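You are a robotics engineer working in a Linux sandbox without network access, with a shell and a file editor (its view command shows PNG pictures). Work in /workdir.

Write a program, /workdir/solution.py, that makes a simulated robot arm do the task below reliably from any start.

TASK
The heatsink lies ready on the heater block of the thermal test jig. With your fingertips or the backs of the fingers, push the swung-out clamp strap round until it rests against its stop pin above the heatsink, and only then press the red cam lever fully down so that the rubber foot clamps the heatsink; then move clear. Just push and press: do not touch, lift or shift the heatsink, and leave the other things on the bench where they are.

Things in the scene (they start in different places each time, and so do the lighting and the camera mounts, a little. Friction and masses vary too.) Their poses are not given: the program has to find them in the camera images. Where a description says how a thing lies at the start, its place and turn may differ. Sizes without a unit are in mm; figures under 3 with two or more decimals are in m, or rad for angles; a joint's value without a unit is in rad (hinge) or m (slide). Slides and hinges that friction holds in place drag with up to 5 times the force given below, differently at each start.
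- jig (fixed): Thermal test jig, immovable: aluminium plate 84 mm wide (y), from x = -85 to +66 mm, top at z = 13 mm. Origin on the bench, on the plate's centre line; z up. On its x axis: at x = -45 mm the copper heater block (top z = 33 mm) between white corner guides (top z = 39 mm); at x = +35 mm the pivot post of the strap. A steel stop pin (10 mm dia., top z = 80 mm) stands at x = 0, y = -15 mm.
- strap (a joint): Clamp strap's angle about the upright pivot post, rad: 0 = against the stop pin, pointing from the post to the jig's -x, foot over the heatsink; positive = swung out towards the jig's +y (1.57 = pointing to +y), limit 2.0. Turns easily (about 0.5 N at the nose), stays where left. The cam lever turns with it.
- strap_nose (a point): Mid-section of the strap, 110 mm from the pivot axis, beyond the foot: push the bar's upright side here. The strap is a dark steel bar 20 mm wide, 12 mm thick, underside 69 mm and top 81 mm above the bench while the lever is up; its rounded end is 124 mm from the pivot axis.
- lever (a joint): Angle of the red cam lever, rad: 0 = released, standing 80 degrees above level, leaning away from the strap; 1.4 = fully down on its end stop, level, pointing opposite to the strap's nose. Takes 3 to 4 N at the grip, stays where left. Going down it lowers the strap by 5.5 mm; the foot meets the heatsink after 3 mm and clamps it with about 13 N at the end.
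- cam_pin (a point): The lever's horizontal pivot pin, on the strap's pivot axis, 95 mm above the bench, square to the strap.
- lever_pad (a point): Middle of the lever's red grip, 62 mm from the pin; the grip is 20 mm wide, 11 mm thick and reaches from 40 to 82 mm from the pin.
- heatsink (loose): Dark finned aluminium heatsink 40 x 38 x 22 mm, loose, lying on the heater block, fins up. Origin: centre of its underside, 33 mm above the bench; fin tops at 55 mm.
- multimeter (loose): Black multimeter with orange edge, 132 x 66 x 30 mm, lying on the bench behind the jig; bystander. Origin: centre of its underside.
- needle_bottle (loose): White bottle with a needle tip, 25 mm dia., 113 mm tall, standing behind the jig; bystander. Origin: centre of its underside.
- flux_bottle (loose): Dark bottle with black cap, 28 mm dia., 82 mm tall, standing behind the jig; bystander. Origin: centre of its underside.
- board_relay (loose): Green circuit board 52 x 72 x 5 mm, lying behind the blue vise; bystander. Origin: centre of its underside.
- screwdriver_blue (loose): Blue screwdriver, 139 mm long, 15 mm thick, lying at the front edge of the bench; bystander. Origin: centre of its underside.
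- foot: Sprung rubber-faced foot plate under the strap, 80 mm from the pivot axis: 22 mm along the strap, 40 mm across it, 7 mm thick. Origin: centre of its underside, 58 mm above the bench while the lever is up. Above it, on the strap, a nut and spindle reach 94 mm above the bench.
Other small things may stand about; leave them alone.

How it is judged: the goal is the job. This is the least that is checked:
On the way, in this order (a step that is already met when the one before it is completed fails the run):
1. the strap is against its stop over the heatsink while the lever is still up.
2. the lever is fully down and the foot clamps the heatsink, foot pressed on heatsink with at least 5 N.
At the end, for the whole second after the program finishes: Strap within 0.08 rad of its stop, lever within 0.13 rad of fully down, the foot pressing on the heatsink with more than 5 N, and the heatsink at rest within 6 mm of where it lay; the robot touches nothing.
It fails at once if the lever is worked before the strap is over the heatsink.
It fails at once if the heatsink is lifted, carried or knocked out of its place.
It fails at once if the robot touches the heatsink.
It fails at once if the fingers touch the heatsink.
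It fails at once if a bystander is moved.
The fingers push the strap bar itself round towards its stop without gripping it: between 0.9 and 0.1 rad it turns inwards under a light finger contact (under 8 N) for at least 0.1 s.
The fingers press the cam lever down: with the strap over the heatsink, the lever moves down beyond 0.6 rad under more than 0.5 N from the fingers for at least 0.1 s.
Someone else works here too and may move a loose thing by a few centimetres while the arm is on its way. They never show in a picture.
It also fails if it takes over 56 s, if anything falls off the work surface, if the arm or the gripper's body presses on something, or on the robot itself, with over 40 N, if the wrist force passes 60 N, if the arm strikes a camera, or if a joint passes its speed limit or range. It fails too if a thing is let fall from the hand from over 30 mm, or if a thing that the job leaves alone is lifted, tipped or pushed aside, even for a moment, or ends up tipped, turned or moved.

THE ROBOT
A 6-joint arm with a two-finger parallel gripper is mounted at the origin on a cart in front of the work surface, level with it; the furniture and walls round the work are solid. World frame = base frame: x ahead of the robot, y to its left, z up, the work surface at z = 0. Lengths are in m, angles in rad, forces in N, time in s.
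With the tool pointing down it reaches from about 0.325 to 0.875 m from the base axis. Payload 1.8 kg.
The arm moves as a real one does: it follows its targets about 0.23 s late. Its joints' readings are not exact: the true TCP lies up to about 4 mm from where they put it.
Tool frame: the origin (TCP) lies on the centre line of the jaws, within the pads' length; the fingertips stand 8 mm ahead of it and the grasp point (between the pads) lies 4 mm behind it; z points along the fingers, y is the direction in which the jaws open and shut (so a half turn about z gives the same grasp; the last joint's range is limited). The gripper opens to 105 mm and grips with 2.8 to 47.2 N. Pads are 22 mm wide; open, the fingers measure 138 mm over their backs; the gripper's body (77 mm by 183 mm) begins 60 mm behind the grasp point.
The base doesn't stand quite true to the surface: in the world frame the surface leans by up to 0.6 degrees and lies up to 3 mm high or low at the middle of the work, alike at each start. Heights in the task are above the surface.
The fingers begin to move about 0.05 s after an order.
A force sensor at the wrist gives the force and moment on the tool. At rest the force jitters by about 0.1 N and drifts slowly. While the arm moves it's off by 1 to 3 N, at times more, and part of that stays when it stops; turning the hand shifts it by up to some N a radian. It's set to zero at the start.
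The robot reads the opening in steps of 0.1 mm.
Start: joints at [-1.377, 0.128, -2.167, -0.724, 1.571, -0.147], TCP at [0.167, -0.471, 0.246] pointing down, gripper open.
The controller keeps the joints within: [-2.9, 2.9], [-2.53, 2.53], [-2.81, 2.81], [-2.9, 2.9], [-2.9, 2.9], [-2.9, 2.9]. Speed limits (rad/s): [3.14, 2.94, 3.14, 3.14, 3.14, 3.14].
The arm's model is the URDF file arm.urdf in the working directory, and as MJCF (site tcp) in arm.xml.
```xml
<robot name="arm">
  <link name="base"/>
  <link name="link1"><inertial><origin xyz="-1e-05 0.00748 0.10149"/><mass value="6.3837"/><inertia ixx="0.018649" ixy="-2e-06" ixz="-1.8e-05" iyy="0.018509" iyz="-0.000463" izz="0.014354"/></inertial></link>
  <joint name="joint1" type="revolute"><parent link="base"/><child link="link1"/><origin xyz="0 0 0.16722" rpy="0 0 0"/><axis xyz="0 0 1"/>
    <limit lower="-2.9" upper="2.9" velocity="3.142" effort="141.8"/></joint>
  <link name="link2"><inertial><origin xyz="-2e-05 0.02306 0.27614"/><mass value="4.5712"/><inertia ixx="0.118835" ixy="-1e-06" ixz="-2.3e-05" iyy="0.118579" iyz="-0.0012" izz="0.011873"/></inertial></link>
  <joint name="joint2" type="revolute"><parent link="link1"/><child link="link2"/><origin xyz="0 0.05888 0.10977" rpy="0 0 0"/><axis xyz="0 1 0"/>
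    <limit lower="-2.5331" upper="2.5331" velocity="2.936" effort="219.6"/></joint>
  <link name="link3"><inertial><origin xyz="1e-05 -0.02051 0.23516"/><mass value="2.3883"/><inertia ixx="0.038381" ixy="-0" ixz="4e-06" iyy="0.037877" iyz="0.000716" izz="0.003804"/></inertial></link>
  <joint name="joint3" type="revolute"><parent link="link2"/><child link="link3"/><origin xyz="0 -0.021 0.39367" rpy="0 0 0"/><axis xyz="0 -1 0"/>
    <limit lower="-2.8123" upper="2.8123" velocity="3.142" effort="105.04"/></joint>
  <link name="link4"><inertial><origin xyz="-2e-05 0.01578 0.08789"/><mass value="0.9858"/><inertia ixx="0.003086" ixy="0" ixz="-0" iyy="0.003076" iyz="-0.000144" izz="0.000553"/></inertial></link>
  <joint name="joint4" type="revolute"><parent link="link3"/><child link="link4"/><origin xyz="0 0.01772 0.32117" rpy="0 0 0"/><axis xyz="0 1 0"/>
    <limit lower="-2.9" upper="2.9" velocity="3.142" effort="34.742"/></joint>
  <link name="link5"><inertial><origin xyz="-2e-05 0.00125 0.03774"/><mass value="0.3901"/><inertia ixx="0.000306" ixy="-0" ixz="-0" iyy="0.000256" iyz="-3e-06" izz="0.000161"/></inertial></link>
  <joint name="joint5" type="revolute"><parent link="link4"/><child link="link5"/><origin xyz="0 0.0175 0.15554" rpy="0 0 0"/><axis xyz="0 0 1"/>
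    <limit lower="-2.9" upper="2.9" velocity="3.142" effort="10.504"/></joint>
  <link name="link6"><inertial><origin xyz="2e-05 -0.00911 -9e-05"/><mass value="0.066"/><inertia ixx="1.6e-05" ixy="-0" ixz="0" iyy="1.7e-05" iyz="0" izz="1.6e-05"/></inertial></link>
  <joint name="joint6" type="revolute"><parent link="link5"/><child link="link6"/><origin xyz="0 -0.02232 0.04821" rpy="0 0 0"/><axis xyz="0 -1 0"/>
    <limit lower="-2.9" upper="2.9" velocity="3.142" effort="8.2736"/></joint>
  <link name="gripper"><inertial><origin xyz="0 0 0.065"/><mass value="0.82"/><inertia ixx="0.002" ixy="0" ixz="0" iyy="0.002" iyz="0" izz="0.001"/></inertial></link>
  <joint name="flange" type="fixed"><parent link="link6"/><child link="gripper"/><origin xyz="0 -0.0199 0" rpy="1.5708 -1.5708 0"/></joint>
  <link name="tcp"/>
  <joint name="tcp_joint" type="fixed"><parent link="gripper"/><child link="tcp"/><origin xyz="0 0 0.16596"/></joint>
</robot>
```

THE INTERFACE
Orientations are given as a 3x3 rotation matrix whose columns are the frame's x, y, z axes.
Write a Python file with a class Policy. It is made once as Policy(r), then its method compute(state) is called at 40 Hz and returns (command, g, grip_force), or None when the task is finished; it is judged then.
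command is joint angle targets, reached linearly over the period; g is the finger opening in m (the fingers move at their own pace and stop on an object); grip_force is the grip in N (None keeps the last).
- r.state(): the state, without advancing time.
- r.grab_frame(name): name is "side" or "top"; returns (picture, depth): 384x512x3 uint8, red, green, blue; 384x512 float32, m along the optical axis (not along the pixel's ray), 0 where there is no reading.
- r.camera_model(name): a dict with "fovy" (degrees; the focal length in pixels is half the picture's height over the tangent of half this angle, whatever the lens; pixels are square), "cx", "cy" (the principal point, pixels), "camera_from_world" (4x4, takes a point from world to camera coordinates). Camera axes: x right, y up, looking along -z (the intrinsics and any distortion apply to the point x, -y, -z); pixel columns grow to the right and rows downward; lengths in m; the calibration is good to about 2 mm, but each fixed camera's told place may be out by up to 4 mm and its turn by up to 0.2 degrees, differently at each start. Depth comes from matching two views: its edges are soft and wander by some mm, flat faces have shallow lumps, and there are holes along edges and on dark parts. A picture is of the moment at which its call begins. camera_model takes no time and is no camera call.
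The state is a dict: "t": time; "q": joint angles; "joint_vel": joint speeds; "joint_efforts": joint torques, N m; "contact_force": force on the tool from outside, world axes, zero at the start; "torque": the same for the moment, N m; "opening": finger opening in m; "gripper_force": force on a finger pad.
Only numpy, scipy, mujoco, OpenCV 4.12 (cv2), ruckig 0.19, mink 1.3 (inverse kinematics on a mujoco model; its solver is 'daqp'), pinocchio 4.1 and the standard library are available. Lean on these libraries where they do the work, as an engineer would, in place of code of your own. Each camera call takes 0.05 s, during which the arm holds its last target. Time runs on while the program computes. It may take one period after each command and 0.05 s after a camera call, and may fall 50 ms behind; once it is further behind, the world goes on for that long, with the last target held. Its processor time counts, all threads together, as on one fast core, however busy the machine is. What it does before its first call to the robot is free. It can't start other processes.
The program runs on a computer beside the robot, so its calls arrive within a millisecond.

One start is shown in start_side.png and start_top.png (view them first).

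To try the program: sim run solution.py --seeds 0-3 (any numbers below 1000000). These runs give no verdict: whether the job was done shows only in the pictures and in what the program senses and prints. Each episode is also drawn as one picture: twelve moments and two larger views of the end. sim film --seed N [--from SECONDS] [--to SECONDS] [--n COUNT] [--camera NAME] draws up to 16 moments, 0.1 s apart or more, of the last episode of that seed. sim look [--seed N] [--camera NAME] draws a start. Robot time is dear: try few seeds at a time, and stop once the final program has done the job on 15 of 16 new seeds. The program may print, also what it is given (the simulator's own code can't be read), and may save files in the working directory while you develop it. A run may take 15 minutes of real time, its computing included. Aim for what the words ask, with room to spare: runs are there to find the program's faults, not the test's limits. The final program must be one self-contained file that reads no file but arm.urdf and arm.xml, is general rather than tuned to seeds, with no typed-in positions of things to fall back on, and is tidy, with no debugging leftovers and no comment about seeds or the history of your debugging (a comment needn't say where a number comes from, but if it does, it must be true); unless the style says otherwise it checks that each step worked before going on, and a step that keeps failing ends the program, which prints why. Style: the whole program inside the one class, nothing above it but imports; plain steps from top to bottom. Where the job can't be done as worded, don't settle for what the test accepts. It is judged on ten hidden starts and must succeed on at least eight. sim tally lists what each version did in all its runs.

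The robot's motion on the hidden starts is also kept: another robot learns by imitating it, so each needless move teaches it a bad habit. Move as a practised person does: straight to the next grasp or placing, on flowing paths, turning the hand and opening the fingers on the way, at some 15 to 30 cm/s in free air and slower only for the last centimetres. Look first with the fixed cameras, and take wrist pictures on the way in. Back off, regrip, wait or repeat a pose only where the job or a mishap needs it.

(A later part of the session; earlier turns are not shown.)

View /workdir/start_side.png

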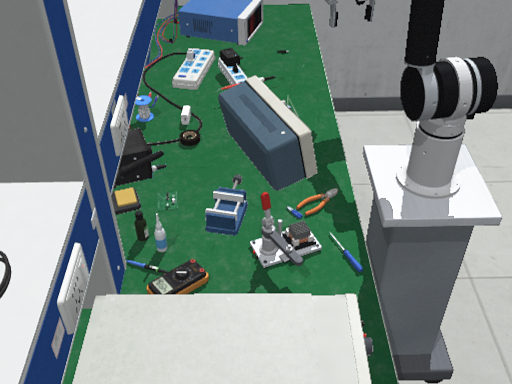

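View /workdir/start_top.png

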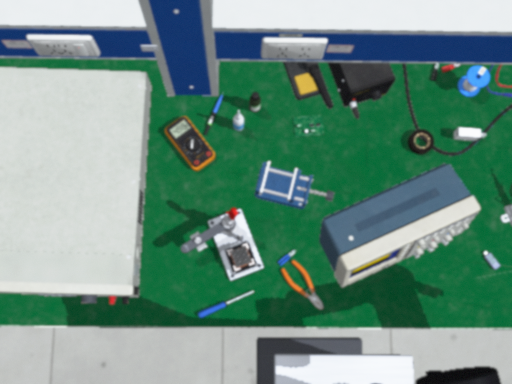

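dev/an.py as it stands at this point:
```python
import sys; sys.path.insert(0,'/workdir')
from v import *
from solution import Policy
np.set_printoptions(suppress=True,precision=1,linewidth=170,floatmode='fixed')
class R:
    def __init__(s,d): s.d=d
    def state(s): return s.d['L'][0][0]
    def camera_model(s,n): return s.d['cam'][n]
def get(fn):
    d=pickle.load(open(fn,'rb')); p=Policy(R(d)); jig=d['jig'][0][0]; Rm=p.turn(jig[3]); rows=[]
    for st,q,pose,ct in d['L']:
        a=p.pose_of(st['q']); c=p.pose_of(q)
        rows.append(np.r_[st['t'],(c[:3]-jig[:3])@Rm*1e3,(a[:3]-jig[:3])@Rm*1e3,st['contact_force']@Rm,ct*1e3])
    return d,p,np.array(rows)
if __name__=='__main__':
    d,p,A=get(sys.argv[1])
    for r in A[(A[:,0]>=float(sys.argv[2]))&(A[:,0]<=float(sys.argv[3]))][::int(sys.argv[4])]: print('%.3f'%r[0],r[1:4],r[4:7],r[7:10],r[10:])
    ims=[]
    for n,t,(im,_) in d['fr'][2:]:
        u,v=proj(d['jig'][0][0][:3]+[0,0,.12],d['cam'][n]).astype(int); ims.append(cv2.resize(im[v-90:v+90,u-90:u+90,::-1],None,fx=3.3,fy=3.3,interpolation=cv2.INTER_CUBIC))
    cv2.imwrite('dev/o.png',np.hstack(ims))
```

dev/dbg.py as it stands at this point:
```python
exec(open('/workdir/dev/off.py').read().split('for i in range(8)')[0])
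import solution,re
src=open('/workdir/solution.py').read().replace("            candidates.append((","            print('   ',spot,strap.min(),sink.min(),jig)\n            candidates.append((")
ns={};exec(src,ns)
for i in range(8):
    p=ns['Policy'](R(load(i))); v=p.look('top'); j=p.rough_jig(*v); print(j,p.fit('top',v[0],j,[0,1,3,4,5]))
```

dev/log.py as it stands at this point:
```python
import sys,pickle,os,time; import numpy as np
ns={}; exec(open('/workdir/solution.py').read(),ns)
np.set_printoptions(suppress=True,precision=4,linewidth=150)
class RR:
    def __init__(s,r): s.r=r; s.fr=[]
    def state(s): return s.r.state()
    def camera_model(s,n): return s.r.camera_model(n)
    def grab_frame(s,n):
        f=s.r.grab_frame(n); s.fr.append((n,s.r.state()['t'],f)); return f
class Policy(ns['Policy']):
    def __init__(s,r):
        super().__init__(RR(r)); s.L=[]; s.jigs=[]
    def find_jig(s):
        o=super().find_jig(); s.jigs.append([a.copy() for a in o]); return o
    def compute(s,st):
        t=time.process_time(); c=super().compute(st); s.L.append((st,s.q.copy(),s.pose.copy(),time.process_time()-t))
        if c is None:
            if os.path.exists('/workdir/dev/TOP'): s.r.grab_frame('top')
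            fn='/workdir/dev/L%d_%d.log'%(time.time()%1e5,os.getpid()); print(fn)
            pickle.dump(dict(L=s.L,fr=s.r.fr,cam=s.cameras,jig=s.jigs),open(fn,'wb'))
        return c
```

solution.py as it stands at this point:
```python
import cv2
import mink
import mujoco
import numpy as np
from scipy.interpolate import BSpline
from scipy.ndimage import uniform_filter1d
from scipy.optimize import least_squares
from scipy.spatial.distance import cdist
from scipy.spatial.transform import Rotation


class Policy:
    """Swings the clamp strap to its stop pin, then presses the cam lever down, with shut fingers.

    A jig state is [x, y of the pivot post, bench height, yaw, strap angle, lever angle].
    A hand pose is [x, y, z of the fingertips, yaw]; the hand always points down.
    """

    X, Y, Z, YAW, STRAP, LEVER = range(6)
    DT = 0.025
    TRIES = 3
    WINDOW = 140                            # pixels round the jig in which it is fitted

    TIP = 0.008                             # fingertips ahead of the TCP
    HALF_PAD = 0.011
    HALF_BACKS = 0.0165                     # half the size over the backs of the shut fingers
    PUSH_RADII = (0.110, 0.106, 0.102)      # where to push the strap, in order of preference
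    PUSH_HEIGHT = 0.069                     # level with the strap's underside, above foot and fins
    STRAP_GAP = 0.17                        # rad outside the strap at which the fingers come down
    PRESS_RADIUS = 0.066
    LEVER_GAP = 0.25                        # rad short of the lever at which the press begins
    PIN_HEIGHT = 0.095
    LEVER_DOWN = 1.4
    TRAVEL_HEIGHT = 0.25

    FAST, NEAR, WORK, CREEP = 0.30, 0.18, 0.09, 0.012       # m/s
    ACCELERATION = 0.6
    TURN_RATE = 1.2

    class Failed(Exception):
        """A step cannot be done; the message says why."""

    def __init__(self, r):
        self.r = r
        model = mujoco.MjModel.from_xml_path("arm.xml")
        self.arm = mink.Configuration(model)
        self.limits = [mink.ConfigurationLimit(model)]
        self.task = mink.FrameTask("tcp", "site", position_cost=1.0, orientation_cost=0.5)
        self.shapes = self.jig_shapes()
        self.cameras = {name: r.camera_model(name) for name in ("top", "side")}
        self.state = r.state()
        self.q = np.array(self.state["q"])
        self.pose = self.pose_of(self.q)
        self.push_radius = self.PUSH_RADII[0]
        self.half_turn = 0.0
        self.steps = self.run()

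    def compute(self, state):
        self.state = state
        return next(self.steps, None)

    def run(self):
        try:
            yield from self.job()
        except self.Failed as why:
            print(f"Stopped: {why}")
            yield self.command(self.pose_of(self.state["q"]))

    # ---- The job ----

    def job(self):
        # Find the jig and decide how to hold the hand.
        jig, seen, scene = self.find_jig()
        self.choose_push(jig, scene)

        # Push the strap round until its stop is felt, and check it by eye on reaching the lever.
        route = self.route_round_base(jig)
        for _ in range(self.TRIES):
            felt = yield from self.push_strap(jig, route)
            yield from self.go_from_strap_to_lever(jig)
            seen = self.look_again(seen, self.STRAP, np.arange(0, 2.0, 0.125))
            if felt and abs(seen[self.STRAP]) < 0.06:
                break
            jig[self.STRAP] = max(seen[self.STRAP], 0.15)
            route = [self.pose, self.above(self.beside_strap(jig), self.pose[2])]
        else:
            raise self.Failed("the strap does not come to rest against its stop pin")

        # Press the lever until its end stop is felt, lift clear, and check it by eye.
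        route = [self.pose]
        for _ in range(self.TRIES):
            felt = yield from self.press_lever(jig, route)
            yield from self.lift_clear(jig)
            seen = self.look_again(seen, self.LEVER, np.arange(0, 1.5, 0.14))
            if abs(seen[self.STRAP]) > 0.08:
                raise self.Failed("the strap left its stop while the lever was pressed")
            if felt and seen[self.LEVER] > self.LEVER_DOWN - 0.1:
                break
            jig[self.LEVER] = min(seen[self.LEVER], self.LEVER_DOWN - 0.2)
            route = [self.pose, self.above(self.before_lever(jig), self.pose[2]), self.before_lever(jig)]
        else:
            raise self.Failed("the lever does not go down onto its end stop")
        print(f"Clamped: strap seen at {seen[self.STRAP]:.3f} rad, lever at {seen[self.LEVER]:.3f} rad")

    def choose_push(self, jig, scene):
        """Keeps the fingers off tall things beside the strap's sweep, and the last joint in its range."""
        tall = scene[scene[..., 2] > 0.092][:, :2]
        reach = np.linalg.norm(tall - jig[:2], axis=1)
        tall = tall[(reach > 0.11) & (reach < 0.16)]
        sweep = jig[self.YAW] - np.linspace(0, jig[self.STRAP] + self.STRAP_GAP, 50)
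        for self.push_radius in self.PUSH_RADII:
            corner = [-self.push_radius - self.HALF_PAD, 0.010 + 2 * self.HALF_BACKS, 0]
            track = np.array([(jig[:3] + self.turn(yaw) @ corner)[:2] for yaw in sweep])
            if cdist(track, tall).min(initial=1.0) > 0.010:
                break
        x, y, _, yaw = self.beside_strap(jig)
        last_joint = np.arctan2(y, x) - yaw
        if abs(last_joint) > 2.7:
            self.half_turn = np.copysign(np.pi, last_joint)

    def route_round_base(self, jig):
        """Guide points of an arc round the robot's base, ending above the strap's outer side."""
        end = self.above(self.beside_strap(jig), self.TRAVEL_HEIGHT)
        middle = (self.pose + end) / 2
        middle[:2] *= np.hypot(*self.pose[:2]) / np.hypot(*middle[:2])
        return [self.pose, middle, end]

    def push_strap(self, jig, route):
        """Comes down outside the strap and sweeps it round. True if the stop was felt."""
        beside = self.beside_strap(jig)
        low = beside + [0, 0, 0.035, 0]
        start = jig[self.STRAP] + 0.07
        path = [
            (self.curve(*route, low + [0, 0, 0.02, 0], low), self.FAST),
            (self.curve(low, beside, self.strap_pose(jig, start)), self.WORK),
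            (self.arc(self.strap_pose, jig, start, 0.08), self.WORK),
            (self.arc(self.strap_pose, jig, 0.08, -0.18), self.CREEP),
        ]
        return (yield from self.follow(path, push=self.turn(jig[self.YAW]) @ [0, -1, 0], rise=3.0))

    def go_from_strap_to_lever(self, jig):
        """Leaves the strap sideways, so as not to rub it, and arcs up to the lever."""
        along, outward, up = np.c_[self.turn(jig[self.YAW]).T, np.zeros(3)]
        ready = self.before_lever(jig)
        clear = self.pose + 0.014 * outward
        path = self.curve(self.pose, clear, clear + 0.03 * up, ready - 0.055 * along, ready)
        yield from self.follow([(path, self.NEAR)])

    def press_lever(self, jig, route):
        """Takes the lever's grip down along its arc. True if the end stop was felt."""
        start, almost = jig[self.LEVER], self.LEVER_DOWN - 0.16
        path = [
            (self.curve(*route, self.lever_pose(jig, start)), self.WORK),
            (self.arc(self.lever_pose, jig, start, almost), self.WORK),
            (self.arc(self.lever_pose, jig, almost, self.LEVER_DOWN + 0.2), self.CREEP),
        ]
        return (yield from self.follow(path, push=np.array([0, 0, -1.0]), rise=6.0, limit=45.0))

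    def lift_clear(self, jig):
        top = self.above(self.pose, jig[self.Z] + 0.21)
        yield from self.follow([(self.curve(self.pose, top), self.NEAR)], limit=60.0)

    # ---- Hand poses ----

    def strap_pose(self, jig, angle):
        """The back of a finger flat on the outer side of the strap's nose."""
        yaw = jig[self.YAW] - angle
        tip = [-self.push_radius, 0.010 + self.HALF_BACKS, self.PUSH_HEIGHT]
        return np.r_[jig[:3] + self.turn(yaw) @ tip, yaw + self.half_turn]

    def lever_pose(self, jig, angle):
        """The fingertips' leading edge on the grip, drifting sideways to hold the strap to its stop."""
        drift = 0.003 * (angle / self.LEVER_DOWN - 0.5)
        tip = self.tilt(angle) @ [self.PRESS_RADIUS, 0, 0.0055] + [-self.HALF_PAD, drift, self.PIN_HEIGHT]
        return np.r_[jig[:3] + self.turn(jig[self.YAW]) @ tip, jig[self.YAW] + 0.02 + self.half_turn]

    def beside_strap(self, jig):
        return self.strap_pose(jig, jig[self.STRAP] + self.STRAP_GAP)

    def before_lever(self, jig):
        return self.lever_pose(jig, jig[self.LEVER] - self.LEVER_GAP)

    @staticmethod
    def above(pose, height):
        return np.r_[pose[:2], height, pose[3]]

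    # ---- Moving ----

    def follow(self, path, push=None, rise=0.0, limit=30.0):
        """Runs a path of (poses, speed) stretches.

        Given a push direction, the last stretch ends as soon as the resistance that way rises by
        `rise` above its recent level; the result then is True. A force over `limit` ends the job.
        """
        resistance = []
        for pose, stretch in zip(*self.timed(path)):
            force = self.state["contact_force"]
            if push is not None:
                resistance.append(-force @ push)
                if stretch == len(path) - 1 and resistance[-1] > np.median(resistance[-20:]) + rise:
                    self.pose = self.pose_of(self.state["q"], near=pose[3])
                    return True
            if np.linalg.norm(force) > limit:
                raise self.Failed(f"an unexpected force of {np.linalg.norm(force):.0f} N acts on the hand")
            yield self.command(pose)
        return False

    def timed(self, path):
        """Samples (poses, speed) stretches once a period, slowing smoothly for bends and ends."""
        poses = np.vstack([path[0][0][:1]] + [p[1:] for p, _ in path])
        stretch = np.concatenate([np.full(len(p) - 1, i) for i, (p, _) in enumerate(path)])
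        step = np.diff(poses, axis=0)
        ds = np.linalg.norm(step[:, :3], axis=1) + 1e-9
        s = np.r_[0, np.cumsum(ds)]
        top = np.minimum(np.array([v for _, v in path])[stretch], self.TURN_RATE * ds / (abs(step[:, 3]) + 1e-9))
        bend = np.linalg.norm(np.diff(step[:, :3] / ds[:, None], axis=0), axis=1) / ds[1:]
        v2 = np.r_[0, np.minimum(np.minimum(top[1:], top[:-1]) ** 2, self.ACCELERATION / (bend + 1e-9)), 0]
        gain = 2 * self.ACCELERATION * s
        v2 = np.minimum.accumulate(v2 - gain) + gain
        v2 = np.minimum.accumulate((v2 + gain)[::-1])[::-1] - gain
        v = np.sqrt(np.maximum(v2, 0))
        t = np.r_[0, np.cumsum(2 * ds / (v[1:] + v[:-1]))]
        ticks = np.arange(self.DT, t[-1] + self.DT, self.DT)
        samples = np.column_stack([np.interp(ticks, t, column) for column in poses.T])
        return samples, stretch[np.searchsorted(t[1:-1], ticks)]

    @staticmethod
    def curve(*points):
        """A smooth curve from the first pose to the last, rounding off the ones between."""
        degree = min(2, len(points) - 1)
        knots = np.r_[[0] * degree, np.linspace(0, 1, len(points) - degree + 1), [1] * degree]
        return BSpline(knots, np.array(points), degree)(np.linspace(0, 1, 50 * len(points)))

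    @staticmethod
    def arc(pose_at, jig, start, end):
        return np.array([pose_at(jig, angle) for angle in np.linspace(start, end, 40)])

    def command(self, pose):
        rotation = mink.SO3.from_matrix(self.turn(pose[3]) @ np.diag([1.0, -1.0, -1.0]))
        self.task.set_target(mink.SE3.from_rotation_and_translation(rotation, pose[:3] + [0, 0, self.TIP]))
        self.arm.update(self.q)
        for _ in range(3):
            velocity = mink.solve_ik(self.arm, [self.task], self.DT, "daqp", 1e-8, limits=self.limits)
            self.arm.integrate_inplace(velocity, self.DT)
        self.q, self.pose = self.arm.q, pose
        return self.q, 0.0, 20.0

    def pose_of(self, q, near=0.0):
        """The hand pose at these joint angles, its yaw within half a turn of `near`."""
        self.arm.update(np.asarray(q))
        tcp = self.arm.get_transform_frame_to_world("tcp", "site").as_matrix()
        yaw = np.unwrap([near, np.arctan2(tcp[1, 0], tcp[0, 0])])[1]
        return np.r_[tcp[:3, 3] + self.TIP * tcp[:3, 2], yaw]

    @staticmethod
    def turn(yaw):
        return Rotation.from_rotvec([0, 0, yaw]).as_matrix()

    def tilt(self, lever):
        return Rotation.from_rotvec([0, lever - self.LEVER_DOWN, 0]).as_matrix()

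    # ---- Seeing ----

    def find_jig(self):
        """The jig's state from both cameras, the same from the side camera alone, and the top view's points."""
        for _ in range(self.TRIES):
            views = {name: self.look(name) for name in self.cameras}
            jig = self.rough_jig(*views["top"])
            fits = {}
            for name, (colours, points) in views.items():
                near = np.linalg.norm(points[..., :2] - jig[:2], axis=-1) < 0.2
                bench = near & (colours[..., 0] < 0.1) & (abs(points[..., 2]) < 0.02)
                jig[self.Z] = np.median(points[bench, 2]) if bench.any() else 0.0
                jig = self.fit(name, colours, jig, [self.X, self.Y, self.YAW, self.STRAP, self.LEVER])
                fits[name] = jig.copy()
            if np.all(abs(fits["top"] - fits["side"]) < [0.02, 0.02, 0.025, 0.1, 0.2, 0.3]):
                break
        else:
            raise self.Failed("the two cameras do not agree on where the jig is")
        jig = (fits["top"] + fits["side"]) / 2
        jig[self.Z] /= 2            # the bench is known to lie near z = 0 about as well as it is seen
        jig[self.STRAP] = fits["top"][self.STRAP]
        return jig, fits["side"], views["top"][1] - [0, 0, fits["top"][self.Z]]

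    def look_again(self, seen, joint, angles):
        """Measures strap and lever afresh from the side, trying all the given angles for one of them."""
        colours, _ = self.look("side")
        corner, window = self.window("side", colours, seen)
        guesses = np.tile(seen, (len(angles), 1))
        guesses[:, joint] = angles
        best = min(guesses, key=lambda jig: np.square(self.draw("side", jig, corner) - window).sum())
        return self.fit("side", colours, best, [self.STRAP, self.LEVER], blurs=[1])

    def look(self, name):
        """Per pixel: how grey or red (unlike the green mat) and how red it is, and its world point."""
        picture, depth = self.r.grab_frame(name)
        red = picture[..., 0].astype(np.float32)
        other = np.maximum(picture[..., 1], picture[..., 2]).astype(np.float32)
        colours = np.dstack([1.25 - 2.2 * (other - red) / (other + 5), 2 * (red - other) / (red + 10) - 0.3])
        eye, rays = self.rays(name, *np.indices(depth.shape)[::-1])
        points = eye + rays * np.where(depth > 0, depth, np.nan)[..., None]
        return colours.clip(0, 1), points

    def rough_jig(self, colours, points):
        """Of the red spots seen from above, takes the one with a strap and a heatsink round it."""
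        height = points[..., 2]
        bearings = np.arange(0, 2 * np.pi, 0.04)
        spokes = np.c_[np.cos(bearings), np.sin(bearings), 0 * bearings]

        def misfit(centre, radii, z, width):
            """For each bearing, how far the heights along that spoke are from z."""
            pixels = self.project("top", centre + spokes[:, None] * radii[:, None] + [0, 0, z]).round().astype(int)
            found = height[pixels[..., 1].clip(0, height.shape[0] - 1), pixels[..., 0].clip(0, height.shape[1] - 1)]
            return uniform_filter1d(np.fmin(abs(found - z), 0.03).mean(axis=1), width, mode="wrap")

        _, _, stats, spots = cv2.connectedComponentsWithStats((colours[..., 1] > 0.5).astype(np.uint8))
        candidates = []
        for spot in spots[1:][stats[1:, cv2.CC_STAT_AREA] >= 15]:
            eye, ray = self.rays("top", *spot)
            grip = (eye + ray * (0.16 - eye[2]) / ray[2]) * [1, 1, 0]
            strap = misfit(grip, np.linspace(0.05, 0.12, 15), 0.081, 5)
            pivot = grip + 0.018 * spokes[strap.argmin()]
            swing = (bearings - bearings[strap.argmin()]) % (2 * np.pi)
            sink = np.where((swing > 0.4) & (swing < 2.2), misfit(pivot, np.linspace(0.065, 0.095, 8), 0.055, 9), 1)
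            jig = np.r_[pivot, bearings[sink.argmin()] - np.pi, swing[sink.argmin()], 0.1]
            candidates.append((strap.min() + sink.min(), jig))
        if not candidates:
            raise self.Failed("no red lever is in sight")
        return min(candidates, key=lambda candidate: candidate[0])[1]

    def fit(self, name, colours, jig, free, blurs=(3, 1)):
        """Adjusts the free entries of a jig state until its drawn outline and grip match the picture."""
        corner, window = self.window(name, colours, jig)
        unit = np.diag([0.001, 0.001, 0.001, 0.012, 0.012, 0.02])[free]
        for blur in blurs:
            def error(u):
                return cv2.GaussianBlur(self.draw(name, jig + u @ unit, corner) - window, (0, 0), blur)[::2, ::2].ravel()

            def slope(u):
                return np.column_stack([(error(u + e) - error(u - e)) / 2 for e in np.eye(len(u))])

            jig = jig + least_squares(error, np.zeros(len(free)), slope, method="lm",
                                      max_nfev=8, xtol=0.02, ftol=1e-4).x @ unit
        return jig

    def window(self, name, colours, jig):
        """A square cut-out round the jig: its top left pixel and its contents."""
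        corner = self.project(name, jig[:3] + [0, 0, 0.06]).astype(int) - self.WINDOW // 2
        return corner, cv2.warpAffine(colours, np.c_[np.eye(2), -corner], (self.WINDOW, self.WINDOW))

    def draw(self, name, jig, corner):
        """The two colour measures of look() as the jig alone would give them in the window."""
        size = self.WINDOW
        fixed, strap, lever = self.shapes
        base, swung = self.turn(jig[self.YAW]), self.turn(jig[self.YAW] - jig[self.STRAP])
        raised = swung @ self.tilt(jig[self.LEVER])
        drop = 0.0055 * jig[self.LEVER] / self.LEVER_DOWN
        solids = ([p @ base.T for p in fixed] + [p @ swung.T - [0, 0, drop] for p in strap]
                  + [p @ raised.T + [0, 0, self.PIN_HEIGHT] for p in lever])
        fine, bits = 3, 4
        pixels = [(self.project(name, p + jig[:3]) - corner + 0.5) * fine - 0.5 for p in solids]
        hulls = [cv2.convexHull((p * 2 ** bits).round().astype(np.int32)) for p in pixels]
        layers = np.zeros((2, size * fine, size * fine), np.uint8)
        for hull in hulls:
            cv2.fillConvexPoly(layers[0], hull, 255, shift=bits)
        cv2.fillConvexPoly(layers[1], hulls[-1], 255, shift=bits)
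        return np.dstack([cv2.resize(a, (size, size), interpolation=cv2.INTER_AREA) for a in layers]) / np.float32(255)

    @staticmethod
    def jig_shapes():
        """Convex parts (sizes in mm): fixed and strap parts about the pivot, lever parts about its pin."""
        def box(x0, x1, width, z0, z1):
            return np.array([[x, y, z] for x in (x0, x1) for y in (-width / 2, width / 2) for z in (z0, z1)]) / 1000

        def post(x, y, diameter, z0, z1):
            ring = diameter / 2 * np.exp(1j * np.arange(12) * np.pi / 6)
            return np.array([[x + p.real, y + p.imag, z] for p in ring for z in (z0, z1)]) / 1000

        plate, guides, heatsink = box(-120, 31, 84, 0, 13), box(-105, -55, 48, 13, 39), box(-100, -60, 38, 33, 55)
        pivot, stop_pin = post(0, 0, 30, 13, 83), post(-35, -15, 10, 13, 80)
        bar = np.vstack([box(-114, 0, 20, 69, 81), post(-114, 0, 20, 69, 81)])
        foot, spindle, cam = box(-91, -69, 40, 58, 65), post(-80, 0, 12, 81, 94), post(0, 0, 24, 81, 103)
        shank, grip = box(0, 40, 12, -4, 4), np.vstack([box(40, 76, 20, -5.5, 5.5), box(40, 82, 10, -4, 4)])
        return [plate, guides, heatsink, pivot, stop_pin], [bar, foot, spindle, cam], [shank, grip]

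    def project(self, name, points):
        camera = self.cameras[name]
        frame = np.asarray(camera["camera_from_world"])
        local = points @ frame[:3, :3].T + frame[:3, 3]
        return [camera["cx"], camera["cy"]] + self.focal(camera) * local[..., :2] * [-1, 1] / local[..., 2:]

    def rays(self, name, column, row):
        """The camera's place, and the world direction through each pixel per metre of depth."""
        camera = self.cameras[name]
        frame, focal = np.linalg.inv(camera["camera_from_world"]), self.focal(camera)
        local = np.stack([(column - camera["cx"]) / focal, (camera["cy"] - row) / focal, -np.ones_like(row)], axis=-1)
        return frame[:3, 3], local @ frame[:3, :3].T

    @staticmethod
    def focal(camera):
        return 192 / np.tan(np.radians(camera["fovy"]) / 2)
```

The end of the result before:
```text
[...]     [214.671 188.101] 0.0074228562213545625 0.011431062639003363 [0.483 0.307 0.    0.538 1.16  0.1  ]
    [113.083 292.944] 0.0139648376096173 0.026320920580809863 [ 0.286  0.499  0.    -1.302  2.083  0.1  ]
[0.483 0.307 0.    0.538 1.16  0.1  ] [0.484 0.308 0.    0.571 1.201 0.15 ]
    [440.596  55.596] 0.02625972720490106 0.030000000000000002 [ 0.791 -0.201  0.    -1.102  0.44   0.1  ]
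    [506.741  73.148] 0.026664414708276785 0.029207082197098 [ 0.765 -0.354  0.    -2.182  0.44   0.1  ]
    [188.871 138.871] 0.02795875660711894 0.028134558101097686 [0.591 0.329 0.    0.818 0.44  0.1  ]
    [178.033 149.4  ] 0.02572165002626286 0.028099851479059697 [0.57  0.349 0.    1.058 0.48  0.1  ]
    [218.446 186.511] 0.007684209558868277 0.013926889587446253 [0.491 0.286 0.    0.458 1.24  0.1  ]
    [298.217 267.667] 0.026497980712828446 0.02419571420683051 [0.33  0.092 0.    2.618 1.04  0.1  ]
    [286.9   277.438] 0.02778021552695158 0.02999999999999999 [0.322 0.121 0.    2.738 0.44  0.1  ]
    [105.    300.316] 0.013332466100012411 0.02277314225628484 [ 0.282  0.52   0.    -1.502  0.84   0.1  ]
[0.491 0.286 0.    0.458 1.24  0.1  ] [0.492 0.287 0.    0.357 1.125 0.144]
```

```bash
cd /workdir; python - <<'E'
s=open('solution.py').read()
s=s.replace('''            candidates.append((strap.min() + sink.min(), jig))''','''            bench = misfit(pivot, np.linspace(0.07, 0.12, 8), 0.005, 5)
            flanks = bench[(abs(swing - 0.45) < 0.1) | (abs(swing - 2 * np.pi + 0.45) < 0.1)]
            candidates.append((strap.min() + sink.min() + flanks.mean(), jig))''')
open('solution.py','w').write(s)
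E
cat > dev/dbg.py <<'E'
exec(open('/workdir/dev/off.py').read().split('for i in range(8)')[0])
src=open('/workdir/solution.py').read().replace("        return min(candidates","        print(np.sort([c[0] for c in candidates])[:3])\n        return min(candidates").replace("            if np.all(abs(fits","            print(fits)\n            if np.all(abs(fits")
ns={};exec(src,ns)
for i in range(8):
    p=ns['Policy'](R(load(i)))
    try: p.find_jig()
    except Exception as e: print(e)
E
python dev/dbg.py
```

```text
[0.029 0.054 0.059]
{'top': array([ 0.503,  0.312, -0.001, -0.259,  1.265,  0.206]), 'side': array([ 0.498,  0.315, -0.004, -0.256,  1.26 ,  0.788])}
[0.029 0.054 0.059]
{'top': array([ 0.503,  0.312, -0.001, -0.259,  1.265,  0.206]), 'side': array([ 0.498,  0.315, -0.004, -0.256,  1.26 ,  0.788])}
[0.029 0.054 0.059]
{'top': array([ 0.503,  0.312, -0.001, -0.259,  1.265,  0.206]), 'side': array([ 0.498,  0.315, -0.004, -0.256,  1.26 ,  0.788])}
the two cameras do not agree on where the jig is
[0.035 0.051 0.066]
{'top': array([0.486, 0.317, 0.001, 0.368, 1.247, 0.127]), 'side': array([0.489, 0.315, 0.006, 0.365, 1.252, 0.119])}
[0.023 0.055 0.057]
{'top': array([0.486, 0.334, 0.004, 0.658, 1.085, 0.15 ]), 'side': array([0.487, 0.334, 0.001, 0.647, 1.081, 0.137])}
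[0.029 0.056 0.058]
{'top': array([0.465, 0.247, 0.   , 0.062, 1.637, 0.025]), 'side': array([ 0.468,  0.249, -0.007,  0.066,  1.638,  0.026])}
[0.028 0.048 0.063]
{'top': array([ 0.506,  0.335, -0.001,  0.965,  1.566,  0.01 ]), 'side': array([ 0.511,  0.334, -0.005,  0.981,  1.582,  0.012])}
[0.019 0.057 0.063]
{'top': array([ 0.485,  0.312,  0.007, -0.112,  1.085,  0.165]), 'side': array([ 0.487,  0.308, -0.003, -0.115,  1.09 ,  0.176])}
[0.026 0.056 0.057]
{'top': array([0.484, 0.308, 0.004, 0.57 , 1.201, 0.144]), 'side': array([ 0.484,  0.31 , -0.002,  0.554,  1.192,  0.138])}
[0.032 0.066 0.069]
{'top': array([ 0.492,  0.287, -0.001,  0.359,  1.128,  0.145]), 'side': array([ 0.491,  0.284, -0.002,  0.348,  1.124,  0.142])}
```

```bash
cd /workdir; python - <<'E'
s=open('solution.py').read()
a=s.index('    def find_jig('); b=s.index('    def look(self')
s=s[:a]+'''    def find_jig(self):
        """The jig's state from both cameras, the same from the side camera alone, and the top view's points."""
        free = [self.X, self.Y, self.YAW, self.STRAP]
        for _ in range(self.TRIES):
            top_view, side_view = self.look("top"), self.look("side")
            top = self.on_bench(self.rough_jig(*top_view), *top_view)
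            top = self.fit("top", top_view[0], top, free + [self.LEVER])
            # The side camera may see the swung-out lever edge-on, so it takes that angle as given.
            side = self.fit("side", side_view[0], self.on_bench(top, *side_view), free)
            if np.all(abs(top - side)[free] < [0.02, 0.02, 0.1, 0.2]):
                break
        else:
            raise self.Failed("the two cameras do not agree on where the jig is")
        jig = (top + side) / 2
        jig[self.Z] /= 2            # the bench is known to lie near z = 0 about as well as it is seen
        jig[self.STRAP] = top[self.STRAP]
        return jig, side, top_view[1] - [0, 0, top[self.Z]]

    def on_bench(self, jig, colours, points):
        """The jig state with the height at which this view sees the mat round it."""
        near = np.linalg.norm(points[..., :2] - jig[:2], axis=-1) < 0.2
        mat = near & (colours[..., 0] < 0.1) & (abs(points[..., 2]) < 0.02)
        return np.r_[jig[:2], np.median(points[mat, 2]) if mat.any() else 0.0, jig[3:]]

    def look_again(self, seen, joint, angles):
        """Measures the strap and the given joint from the side, starting from the best of its given angles."""
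        colours, _ = self.look("side")
        corner, window = self.window("side", colours, seen)
        guesses = np.tile(seen, (len(angles), 1))
        guesses[:, joint] = angles
        best = min(guesses, key=lambda jig: np.square(self.draw("side", jig, corner) - window).sum())
        return self.fit("side", colours, best, sorted({self.STRAP, joint}), blurs=[1])

'''+s[b:]
open('solution.py','w').write(s)
E
python dev/off.py
```

```text
[ 0.501  0.313 -0.001 -0.258  1.265  0.206] [1.26  0.206] [1.259 0.206] [1.259 0.312] 0.11 0.0 0.151 0.02
[0.488 0.316 0.002 0.367 1.247 0.127] [1.256 0.127] [1.256 0.127] [1.254 0.122] 0.11 0.0 0.132 0.016
[0.486 0.334 0.001 0.652 1.085 0.15 ] [1.085 0.15 ] [1.089 0.15 ] [1.085 0.14 ] 0.11 0.0 0.11 0.018
[ 0.467  0.248 -0.002  0.063  1.637  0.025] [1.638 0.025] [1.64  0.025] [1.638 0.   ] 0.11 0.0 0.115 0.019
[ 0.509  0.334 -0.002  0.974  1.566  0.01 ] [1.581 0.01 ] [1.581 0.01 ] [1.581 0.   ] 0.11 0.0 0.137 0.023
[ 0.486  0.31   0.001 -0.113  1.085  0.165] [1.093 0.165] [1.093 0.165] [1.094 0.155] 0.11 0.0 0.128 0.022
[0.484 0.309 0.001 0.562 1.201 0.144] [1.193 0.144] [1.192 0.144] [1.193 0.14 ] 0.11 0.0 0.141 0.02
[ 0.492  0.286 -0.001  0.354  1.128  0.145] [1.125 0.145] [1.124 0.145] [1.124 0.141] 0.11 0.0 0.134 0.018
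[0.04  0.238 0.849 0.809 0.102 0.   ] [0.069 0.238 2.585 1.048 0.11  3.142]
[0.11  0.11  0.11  0.11  0.11  0.11  0.11  0.11  0.11  0.11  0.11  0.11  0.11  0.11  0.11  0.106 0.11  0.11  0.11  0.102 0.11  0.11  0.11  0.11
 0.11  0.11  0.11  0.11  0.11  0.11  0.11  0.11  0.11  0.11  0.11  0.102 0.11  0.11  0.11  0.11 ]
```

```bash
cd /workdir; rm dev/TOP dev/L*.log; cat > dev/log.py <<'E'
import sys,pickle,os,time; import numpy as np
ns={}; exec(open('/workdir/solution.py').read(),ns)
np.set_printoptions(suppress=True,precision=3,linewidth=150)
class RR:
    def __init__(s,r): s.r=r; s.fr=[]
    def state(s): return s.r.state()
    def camera_model(s,n): return s.r.camera_model(n)
    def grab_frame(s,n):
        f=s.r.grab_frame(n); s.fr.append((n,0,f)); return f
class Policy(ns['Policy']):
    def __init__(s,r):
        super().__init__(RR(r)); s.L=[]; s.jigs=[]
    def find_jig(s):
        o=super().find_jig(); s.jigs.append([a.copy() for a in o[:2]]); print('jig',o[0]); return o
    def look_again(s,*a):
        o=super().look_again(*a); print('seen',o[4:]); return o
    def follow(s,path,**k):
        o=yield from super().follow(path,**k)
        j=s.jigs[0][0]
        if 'push' in k: print('felt',o,'t',s.state['t'],((s.pose[:3]-j[:3])@s.turn(j[3])*1e3).round(1),'zw',round(s.pose[2]*1e3,1),s.push_radius,s.half_turn)
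        return o
    def compute(s,st):
        t=time.process_time(); c=super().compute(st); s.L.append((st,s.q.copy(),s.pose.copy(),time.process_time()-t))
        if c is None:
            fn='/workdir/dev/L%d_%d.log'%(time.time()%1e5,os.getpid()); print(fn)
            pickle.dump(dict(L=s.L,fr=s.r.fr,cam=s.cameras,jig=s.jigs),open(fn,'wb'))
        return c
E
sim run dev/log.py --seeds 2-5
```

```text
seed 2: ran (13.53 s, 0.11 s of it while the program computed)
  peaks (forces smoothed over 0.04 s; joint_speed as a share of its limit): {'wrist_N': 23.34, 'joint_speed': 0.29}
  printed:
    jig [ 0.467  0.248 -0.002  0.063  1.636  0.025]
    felt True t 8.0083 [-110.6   23.7   69. ] zw 67.3 0.11 0.0
    seen [0.002 0.025]
    felt True t 11.2833 [ 54.7   1.5 105.7] zw 104.0 0.11 0.0
    seen [0.019 1.371]
    Clamped: strap seen at 0.019 rad, lever at 1.371 rad
    /workdir/dev/L24558_1394.log
seed 3: ran (12.86 s, 0.08 s of it while the program computed)
  peaks (forces smoothed over 0.04 s; joint_speed as a share of its limit): {'wrist_N': 21.01, 'joint_speed': 0.31}
  printed:
    jig [0.487 0.334 0.002 0.651 1.08  0.144]
    felt True t 7.2333 [-110.1   26.3   68.9] zw 70.6 0.11 0.0
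    seen [0.011 0.144]
    felt True t 10.6083 [ 54.8   1.4 103.9] zw 105.5 0.11 0.0
    seen [0.003 1.397]
    Clamped: strap seen at 0.003 rad, lever at 1.397 rad
    /workdir/dev/L24556_1396.log
seed 4: ran (13.57 s, 0.09 s of it while the program computed)
  peaks (forces smoothed over 0.04 s; joint_speed as a share of its limit): {'wrist_N': 22.5, 'joint_speed': 0.31}
  printed:
    jig [ 0.509  0.335 -0.002  0.974  1.563  0.016]
    felt True t 8.1667 [-110.6   22.8   69.7] zw 68.2 0.11 0.0
    seen [0.007 0.016]
    felt True t 11.3417 [ 54.3   1.2 107.1] zw 105.6 0.11 0.0
    seen [-0.001  1.359]
    Clamped: strap seen at -0.001 rad, lever at 1.359 rad
    /workdir/dev/L24557_1397.log
seed 5: ran (12.82 s, 0.09 s of it while the program computed)
  peaks (forces smoothed over 0.04 s; joint_speed as a share of its limit): {'wrist_N': 22.37, 'joint_speed': 0.27}
  printed:
    jig [ 0.486  0.31   0.001 -0.114  1.085  0.165]
    felt True t 7.1917 [-110.    27.4   68.9] zw 70.1 0.11 0.0
    seen [0.019 0.165]
    felt True t 10.5667 [ 54.8   1.6 103.8] zw 104.9 0.11 0.0
    seen [0.011 1.403]
    Clamped: strap seen at 0.011 rad, lever at 1.403 rad
    /workdir/dev/L24556_1398.log
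seed 2 drawn, picture: /workdir/pics/film_13_2.png
seed 3 drawn, picture: /workdir/pics/film_13_3.png
seed 4 drawn, picture: /workdir/pics/film_13_4.png
seed 5 drawn, picture: /workdir/pics/film_13_5.png
4 run
```

```bash
cd /workdir; python dev/an.py dev/L24557_1397.log 3.4 20 3; python - <<'E'
import sys; sys.path.insert(0,'dev')
from an import *
rows=[]
for f in sorted(glob.glob('dev/L*.log')):
    d=pickle.load(open(f,'rb')); ims=[]
    for n,t,(im,_) in d['fr'][2:]:
        u,v=proj(d['jig'][0][0][:3]+[-.02,0,.08],d['cam'][n]).astype(int); ims.append(cv2.resize(im[v-55:v+55,u-55:u+55,::-1],None,fx=4,fy=4,interpolation=cv2.INTER_CUBIC))
    rows.append(np.vstack(ims))
cv2.imwrite('dev/o.png',np.hstack(rows))
E
```

View /workdir/dev/o.png

```text
3.417 [-19.3  50.3 240.1] [-78.0   1.5 250.7] [ 0.3 -1.6 -0.0] [0.0]
3.492 [ -2.6  64.6 235.5] [-60.9  15.9 249.5] [ 0.4 -0.1 -0.0] [0.4]
3.567 [ 13.0  77.9 229.4] [-43.8  30.3 247.6] [ 0.3 -1.4  0.7] [0.0]
3.642 [ 25.5  88.5 221.9] [-27.0  44.6 244.6] [ 1.2  0.4 -1.2] [0.0]
3.717 [ 34.5  96.3 213.5] [-11.4  58.8 239.7] [ 1.0 -1.1  1.5] [0.0]
3.792 [ 40.3 101.2 204.6] [  2.0  72.0 232.7] [ 0.8 -0.1  0.1] [0.0]
3.867 [ 43.3 103.8 195.0] [ 14.0  83.0 225.3] [ 0.4  0.0 -0.1] [0.0]
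3.942 [ 43.9 104.3 184.2] [ 23.6  91.6 217.3] [-0.1  0.1 -0.3] [0.0]
4.017 [ 43.9 104.3 170.3] [ 30.5  97.8 208.7] [ 0.4 -0.6 -0.5] [0.0]
4.092 [ 43.9 104.3 153.0] [ 35.2 101.6 199.5] [ 0.2 -0.4 -1.0] [0.0]
4.167 [ 43.9 104.3 135.3] [ 40.2 103.0 191.0] [-1.4 -0.7  0.4] [0.0]
4.242 [ 43.9 104.3 121.0] [ 44.5 103.3 180.6] [-0.2 -1.1 -0.1] [0.0]
4.317 [ 43.9 104.3 110.0] [ 45.6 103.8 165.5] [-0.2 -0.8 -1.1] [0.0]
4.392 [ 43.9 104.3 102.3] [ 45.7 104.2 149.6] [-0.1 -0.4 -0.6] [0.0]
4.467 [ 43.7 104.4  95.6] [ 45.6 104.5 135.2] [ 0.2 -0.2 -0.7] [0.0]
4.542 [ 43.2 104.5  88.8] [ 45.4 104.6 123.3] [ 0.6 -0.3 -1.1] [0.6]
4.617 [ 42.3 104.9  82.2] [ 45.4 104.7 114.0] [ 0.5 -0.5 -0.5] [0.7]
4.692 [ 40.5 105.5  75.7] [ 45.4 104.8 106.2] [ 0.1 -1.0  0.1] [0.0]
4.767 [ 37.3 106.7  70.5] [ 45.0 104.9  98.2] [-0.2 -1.4  0.8] [0.0]
4.842 [ 33.1 108.2  69.0] [ 43.4 105.4  89.5] [ 0.9 -0.9  1.1] [0.0]
4.917 [ 27.2 109.8  69.0] [ 40.6 106.4  81.1] [ 0.9 -0.5  0.0] [0.0]
4.992 [ 20.6 111.2  69.0] [ 36.9 107.6  74.9] [ 0.3 -0.8 -0.7] [0.0]
5.067 [ 13.9 112.3  69.0] [ 32.7 109.1  71.8] [ 0.9 -0.0 -0.5] [0.7]
5.142 [  7.2 112.9  69.0] [ 27.5 110.8  69.1] [ 3.4 -1.0  1.4] [0.0]
5.217 [  0.5 113.1  69.0] [ 21.7 112.8  66.4] [ 2.6 -2.1  1.1] [0.0]
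5.292 [ -6.3 113.0  69.0] [ 15.3 114.9  64.9] [ 2.4 -2.0  1.0] [0.0]
5.367 [-13.0 112.4  69.0] [  9.0 117.0  64.6] [ 2.0 -1.1 -0.1] [0.0]
5.442 [-19.7 111.4  69.0] [  2.7 118.7  64.7] [ 1.9 -1.1 -0.5] [0.0]
5.517 [-26.3 110.0  69.0] [ -3.8 119.0  64.8] [ 2.8 -1.7 -1.4] [0.0]
5.592 [-32.8 108.3  69.0] [-10.5 118.7  64.7] [ 3.2 -1.7 -0.7] [0.6]
5.667 [-39.2 106.1  69.0] [-17.2 117.9  64.7] [ 2.2 -1.8 -0.7] [0.6]
5.742 [-45.5 103.6  69.0] [-23.8 116.6  64.7] [ 2.4 -2.2 -0.7] [0.0]
5.817 [-51.5 100.7  69.0] [-30.4 115.0  64.6] [ 1.4 -0.9 -1.0] [0.0]
5.892 [-57.5  97.5  69.0] [-36.8 113.1  64.6] [ 1.4 -0.2 -1.8] [0.0]
5.967 [-63.2  93.8  69.0] [-43.2 110.8  64.5] [ 1.8 -0.5 -2.5] [0.0]
6.042 [-68.7  89.9  69.0] [-49.4 108.1  64.5] [ 1.7  0.2 -2.2] [0.0]
6.117 [-73.9  85.7  69.0] [-55.4 105.0  64.5] [ 1.0  1.2 -1.6] [0.7]
6.192 [-78.9  81.1  69.0] [-61.1 101.6  64.5] [ 1.0  1.9 -0.6] [0.0]
6.267 [-83.6  76.3  69.0] [-66.6  97.8  64.6] [ 0.3  1.3 -1.0] [0.5]
6.342 [-88.0  71.1  69.0] [-71.8  93.6  64.6] [ 0.4  1.8 -0.9] [0.2]
6.417 [-92.0  65.8  69.0] [-76.8  89.2  64.7] [ 0.7  0.7 -0.7] [0.0]
6.492 [-95.8  60.2  69.0] [-81.5  84.5  64.7] [ 0.4  1.5 -0.3] [0.0]
6.567 [-99.2  54.3  69.0] [-86.0  79.5  64.6] [ 0.8  1.4 -0.2] [0.0]
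6.642 [-102.3   48.3   69.0] [-90.1  74.2  64.7] [-0.1  1.2  0.0] [0.0]
6.717 [-104.9   42.3   69.0] [-94.0  68.7  64.6] [ 0.1  1.5 -0.3] [0.0]
6.792 [-106.6   37.9   69.0] [-97.4  63.0  64.6] [-0.3  1.7 -1.1] [0.0]
6.867 [-107.6   35.1   69.0] [-100.5   57.2   64.6] [-0.2  1.0 -0.5] [0.0]
6.942 [-107.8   34.2   69.0] [-103.0   51.9   64.6] [0.6 0.7 0.6] [0.0]
7.017 [-108.1   33.4   69.0] [-104.9   47.7   64.6] [0.2 0.2 0.0] [0.4]
7.092 [-108.4   32.5   69.0] [-106.1   44.7   64.6] [-0.6  0.5 -0.3] [0.0]
7.167 [-108.6   31.7   69.0] [-107.0   42.6   64.6] [-0.4  0.6 -0.2] [0.0]
7.242 [-108.9   30.8   69.0] [-107.7   40.6   64.8] [ 1.1  0.6 -1.7] [0.0]
7.317 [-109.1   29.9   69.0] [-108.4   38.1   65.7] [ 1.6 -0.2 -1.0] [0.0]
7.392 [-109.4   29.1   69.0] [-108.9   35.7   66.7] [ 1.4  0.1 -1.6] [0.0]
7.467 [-109.6   28.2   69.0] [-109.5   33.7   67.5] [ 1.9  0.2 -1.5] [0.8]
7.542 [-109.8   27.3   69.0] [-110.0   32.1   67.9] [ 2.1  0.1 -1.3] [0.2]
7.617 [-110.0   26.4   69.0] [-110.4   30.8   68.1] [ 2.4  0.2 -0.9] [0.0]
7.692 [-110.2   25.6   69.0] [-110.9   29.8   68.1] [ 2.9  0.0 -0.5] [0.0]
7.767 [-110.4   24.7   69.0] [-111.3   28.8   68.2] [ 2.8 -0.1 -0.2] [0.0]
7.842 [-110.6   23.8   69.0] [-111.5   27.9   68.2] [ 2.0  0.2 -0.7] [0.0]
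7.917 [-110.8   22.9   69.0] [-111.3   26.6   68.6] [ 0.7  0.6 -1.0] [0.0]
7.992 [-111.0   22.0   69.0] [-111.0   25.3   69.0] [ 0.6  0.8 -1.1] [0.0]
8.067 [-111.1   21.2   69.0] [-110.7   24.1   69.4] [-0.1  0.3 -1.3] [0.0]
8.142 [-111.3   20.3   69.0] [-110.5   23.0   69.7] [-0.7  1.2 -0.9] [0.0]
8.217 [-110.6   24.5   69.8] [-110.8   22.7   69.6] [0.5 7.0 0.2] [0.0]
8.292 [-110.6   29.4   70.8] [-110.8   22.6   69.5] [1.0 7.4 1.4] [0.0]
8.367 [-110.6   34.2   74.4] [-110.8   22.7   69.6] [ 1.5  7.4 -0.0] [0.0]
8.442 [-110.6   36.6   81.0] [-110.8   22.8   70.2] [ 3.0  5.8 -6.0] [0.7]
8.517 [-110.2   36.4   89.5] [-109.9   23.2   72.7] [ 0.5 -0.0 -1.4] [0.0]
8.592 [-107.5   33.4   99.9] [-108.4   24.9   77.6] [ 1.3 -1.9 -0.5] [0.0]
8.667 [-102.9   28.3  111.4] [-108.4   28.0   83.2] [ 1.6 -1.3 -0.6] [0.0]
8.742 [-97.5  22.3 122.3] [-109.2   30.1   89.8] [ 1.5 -1.1 -0.4] [0.0]
8.817 [-91.6  15.8 132.6] [-108.7   29.9   97.7] [ 1.0 -1.0 -0.7] [0.0]
8.892 [-83.8   9.9 141.8] [-104.2   27.0  107.9] [ 1.9 -1.2  0.1] [0.0]
8.967 [-73.6   5.2 149.3] [-98.5  23.3 118.5] [ 2.3 -2.2 -0.2] [0.3]
9.042 [-61.8   1.8 154.6] [-91.7  19.0 128.6] [ 0.7 -0.9  0.7] [0.0]
9.117 [-48.9  -0.4 158.1] [-83.8  14.0 137.8] [ 0.5 -1.9  1.0] [0.0]
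9.192 [-36.9  -1.5 159.8] [-74.9   8.3 145.5] [ 1.0 -0.6  0.4] [0.0]
9.267 [-28.2  -1.9 160.4] [-65.0   2.5 152.8] [ 1.0 -2.9 -0.3] [0.5]
9.342 [-22.8  -2.0 160.5] [-53.7  -1.4 160.1] [ 1.5 -1.9  1.2] [0.3]
9.417 [-20.8  -2.0 160.5] [-43.5  -3.4 163.9] [ 2.0 -1.3  0.2] [0.2]
9.542 [-19.9  -2.0 160.5] [-31.6  -4.4 165.1] [ 1.4 -1.5  0.9] [0.0]
9.617 [-16.0  -1.8 160.6] [-27.2  -4.1 164.3] [ 1.3 -1.8  0.2] [0.0]
9.692 [ -9.4  -1.6 160.8] [-24.0  -3.4 163.1] [ 1.2 -1.7  0.2] [0.0]
9.767 [ -2.7  -1.4 160.7] [-20.5  -2.8 162.3] [ 1.0 -1.3  0.3] [0.0]
9.842 [  4.0  -1.2 159.5] [-15.8  -2.6 162.1] [ 1.0 -1.7  0.3] [0.0]
9.917 [ 10.4  -1.0 157.7] [-10.1  -2.2 161.8] [ 0.7 -1.5  0.4] [0.0]
9.992 [ 16.7  -0.8 155.1] [ -3.9  -1.9 161.0] [ 0.9 -1.3  0.6] [0.4]
10.067 [ 22.7  -0.5 152.0] [  2.4  -1.7 159.8] [-1.1 -1.5  2.8] [0.0]
10.142 [ 28.3  -0.3 148.3] [  8.8  -1.6 158.2] [-0.1 -1.8  3.5] [0.0]
10.217 [ 33.5  -0.1 144.0] [ 15.1  -1.4 155.8] [ 0.7 -2.1  3.8] [0.0]
10.292 [ 38.3   0.1 139.2] [ 21.0  -1.2 152.8] [ 0.2 -2.6  3.5] [0.0]
10.367 [ 42.5   0.3 134.0] [ 26.5  -0.9 149.1] [ 0.7 -2.8  2.9] [0.0]
10.442 [ 46.2   0.5 128.4] [ 31.3  -0.4 144.5] [ 1.3 -2.5  3.4] [0.3]
10.517 [ 49.3   0.8 122.4] [ 35.3   0.3 139.0] [ 1.5 -2.6  3.0] [0.0]
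10.592 [ 51.7   1.0 116.2] [ 39.4   0.7 133.7] [ 0.2 -3.0  2.8] [0.6]
10.667 [ 52.9   1.1 112.2] [ 43.1   0.8 128.1] [-0.7 -3.5  2.8] [0.0]
10.742 [ 53.4   1.2 110.6] [ 46.1   1.0 122.3] [-1.8 -3.6  1.9] [0.7]
10.817 [ 53.6   1.2 109.7] [ 48.5   1.2 116.9] [-1.2 -3.0  1.8] [0.0]
10.892 [ 53.8   1.2 108.8] [ 50.1   1.4 113.1] [-1.3 -1.9  2.4] [0.0]
10.967 [ 54.0   1.3 107.9] [ 51.4   1.5 111.1] [-1.0 -1.9  2.6] [0.0]
11.042 [ 54.1   1.3 107.0] [ 52.5   1.5 110.2] [-1.2 -1.1  2.6] [0.0]
11.117 [ 54.3   1.3 106.1] [ 53.2   1.4 109.6] [-1.3 -1.0  2.8] [0.0]
11.192 [ 54.4   1.3 105.3] [ 53.7   1.4 108.9] [-1.3 -1.1  2.6] [0.0]
11.267 [ 54.6   1.4 104.4] [ 54.0   1.3 107.9] [-1.1 -0.9  2.9] [0.0]
11.342 [ 54.3   1.2 107.6] [ 54.3   1.2 107.1] [-6.7  1.2  9.7] [0.4]
11.417 [ 54.3   1.2 110.1] [ 54.6   1.1 106.8] [-12.7   3.5  17.2] [0.0]
11.492 [ 54.3   1.2 116.3] [ 54.6   1.1 106.8] [-13.5   3.4  16.6] [0.0]
11.567 [ 54.3   1.2 125.9] [ 54.7   1.0 106.8] [-14.5   3.6  15.2] [0.0]
11.642 [ 54.3   1.2 138.6] [ 54.7   1.1 107.5] [ 0.6 -1.3  0.3] [0.7]
11.717 [ 54.3   1.2 152.1] [ 53.9   1.5 110.9] [ 2.0 -1.4 -1.2] [0.0]
11.792 [ 54.3   1.2 165.6] [ 53.7   1.6 119.7] [ 1.4 -1.9 -0.6] [0.0]
11.867 [ 54.3   1.2 179.1] [ 54.6   1.2 132.7] [ 0.8 -1.3  0.3] [0.0]
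11.942 [ 54.3   1.2 191.8] [ 55.3   0.8 146.2] [ 1.0 -1.6  1.0] [0.0]
12.017 [ 54.3   1.2 201.2] [ 55.5   0.7 159.4] [ 0.8 -1.6  0.6] [0.0]
12.092 [ 54.3   1.2 207.2] [ 55.7   0.6 172.2] [ 1.4 -1.8  0.6] [0.5]
12.167 [ 54.3   1.2 209.6] [ 55.9   0.5 184.0] [ 1.4 -1.3  0.9] [0.0]
```

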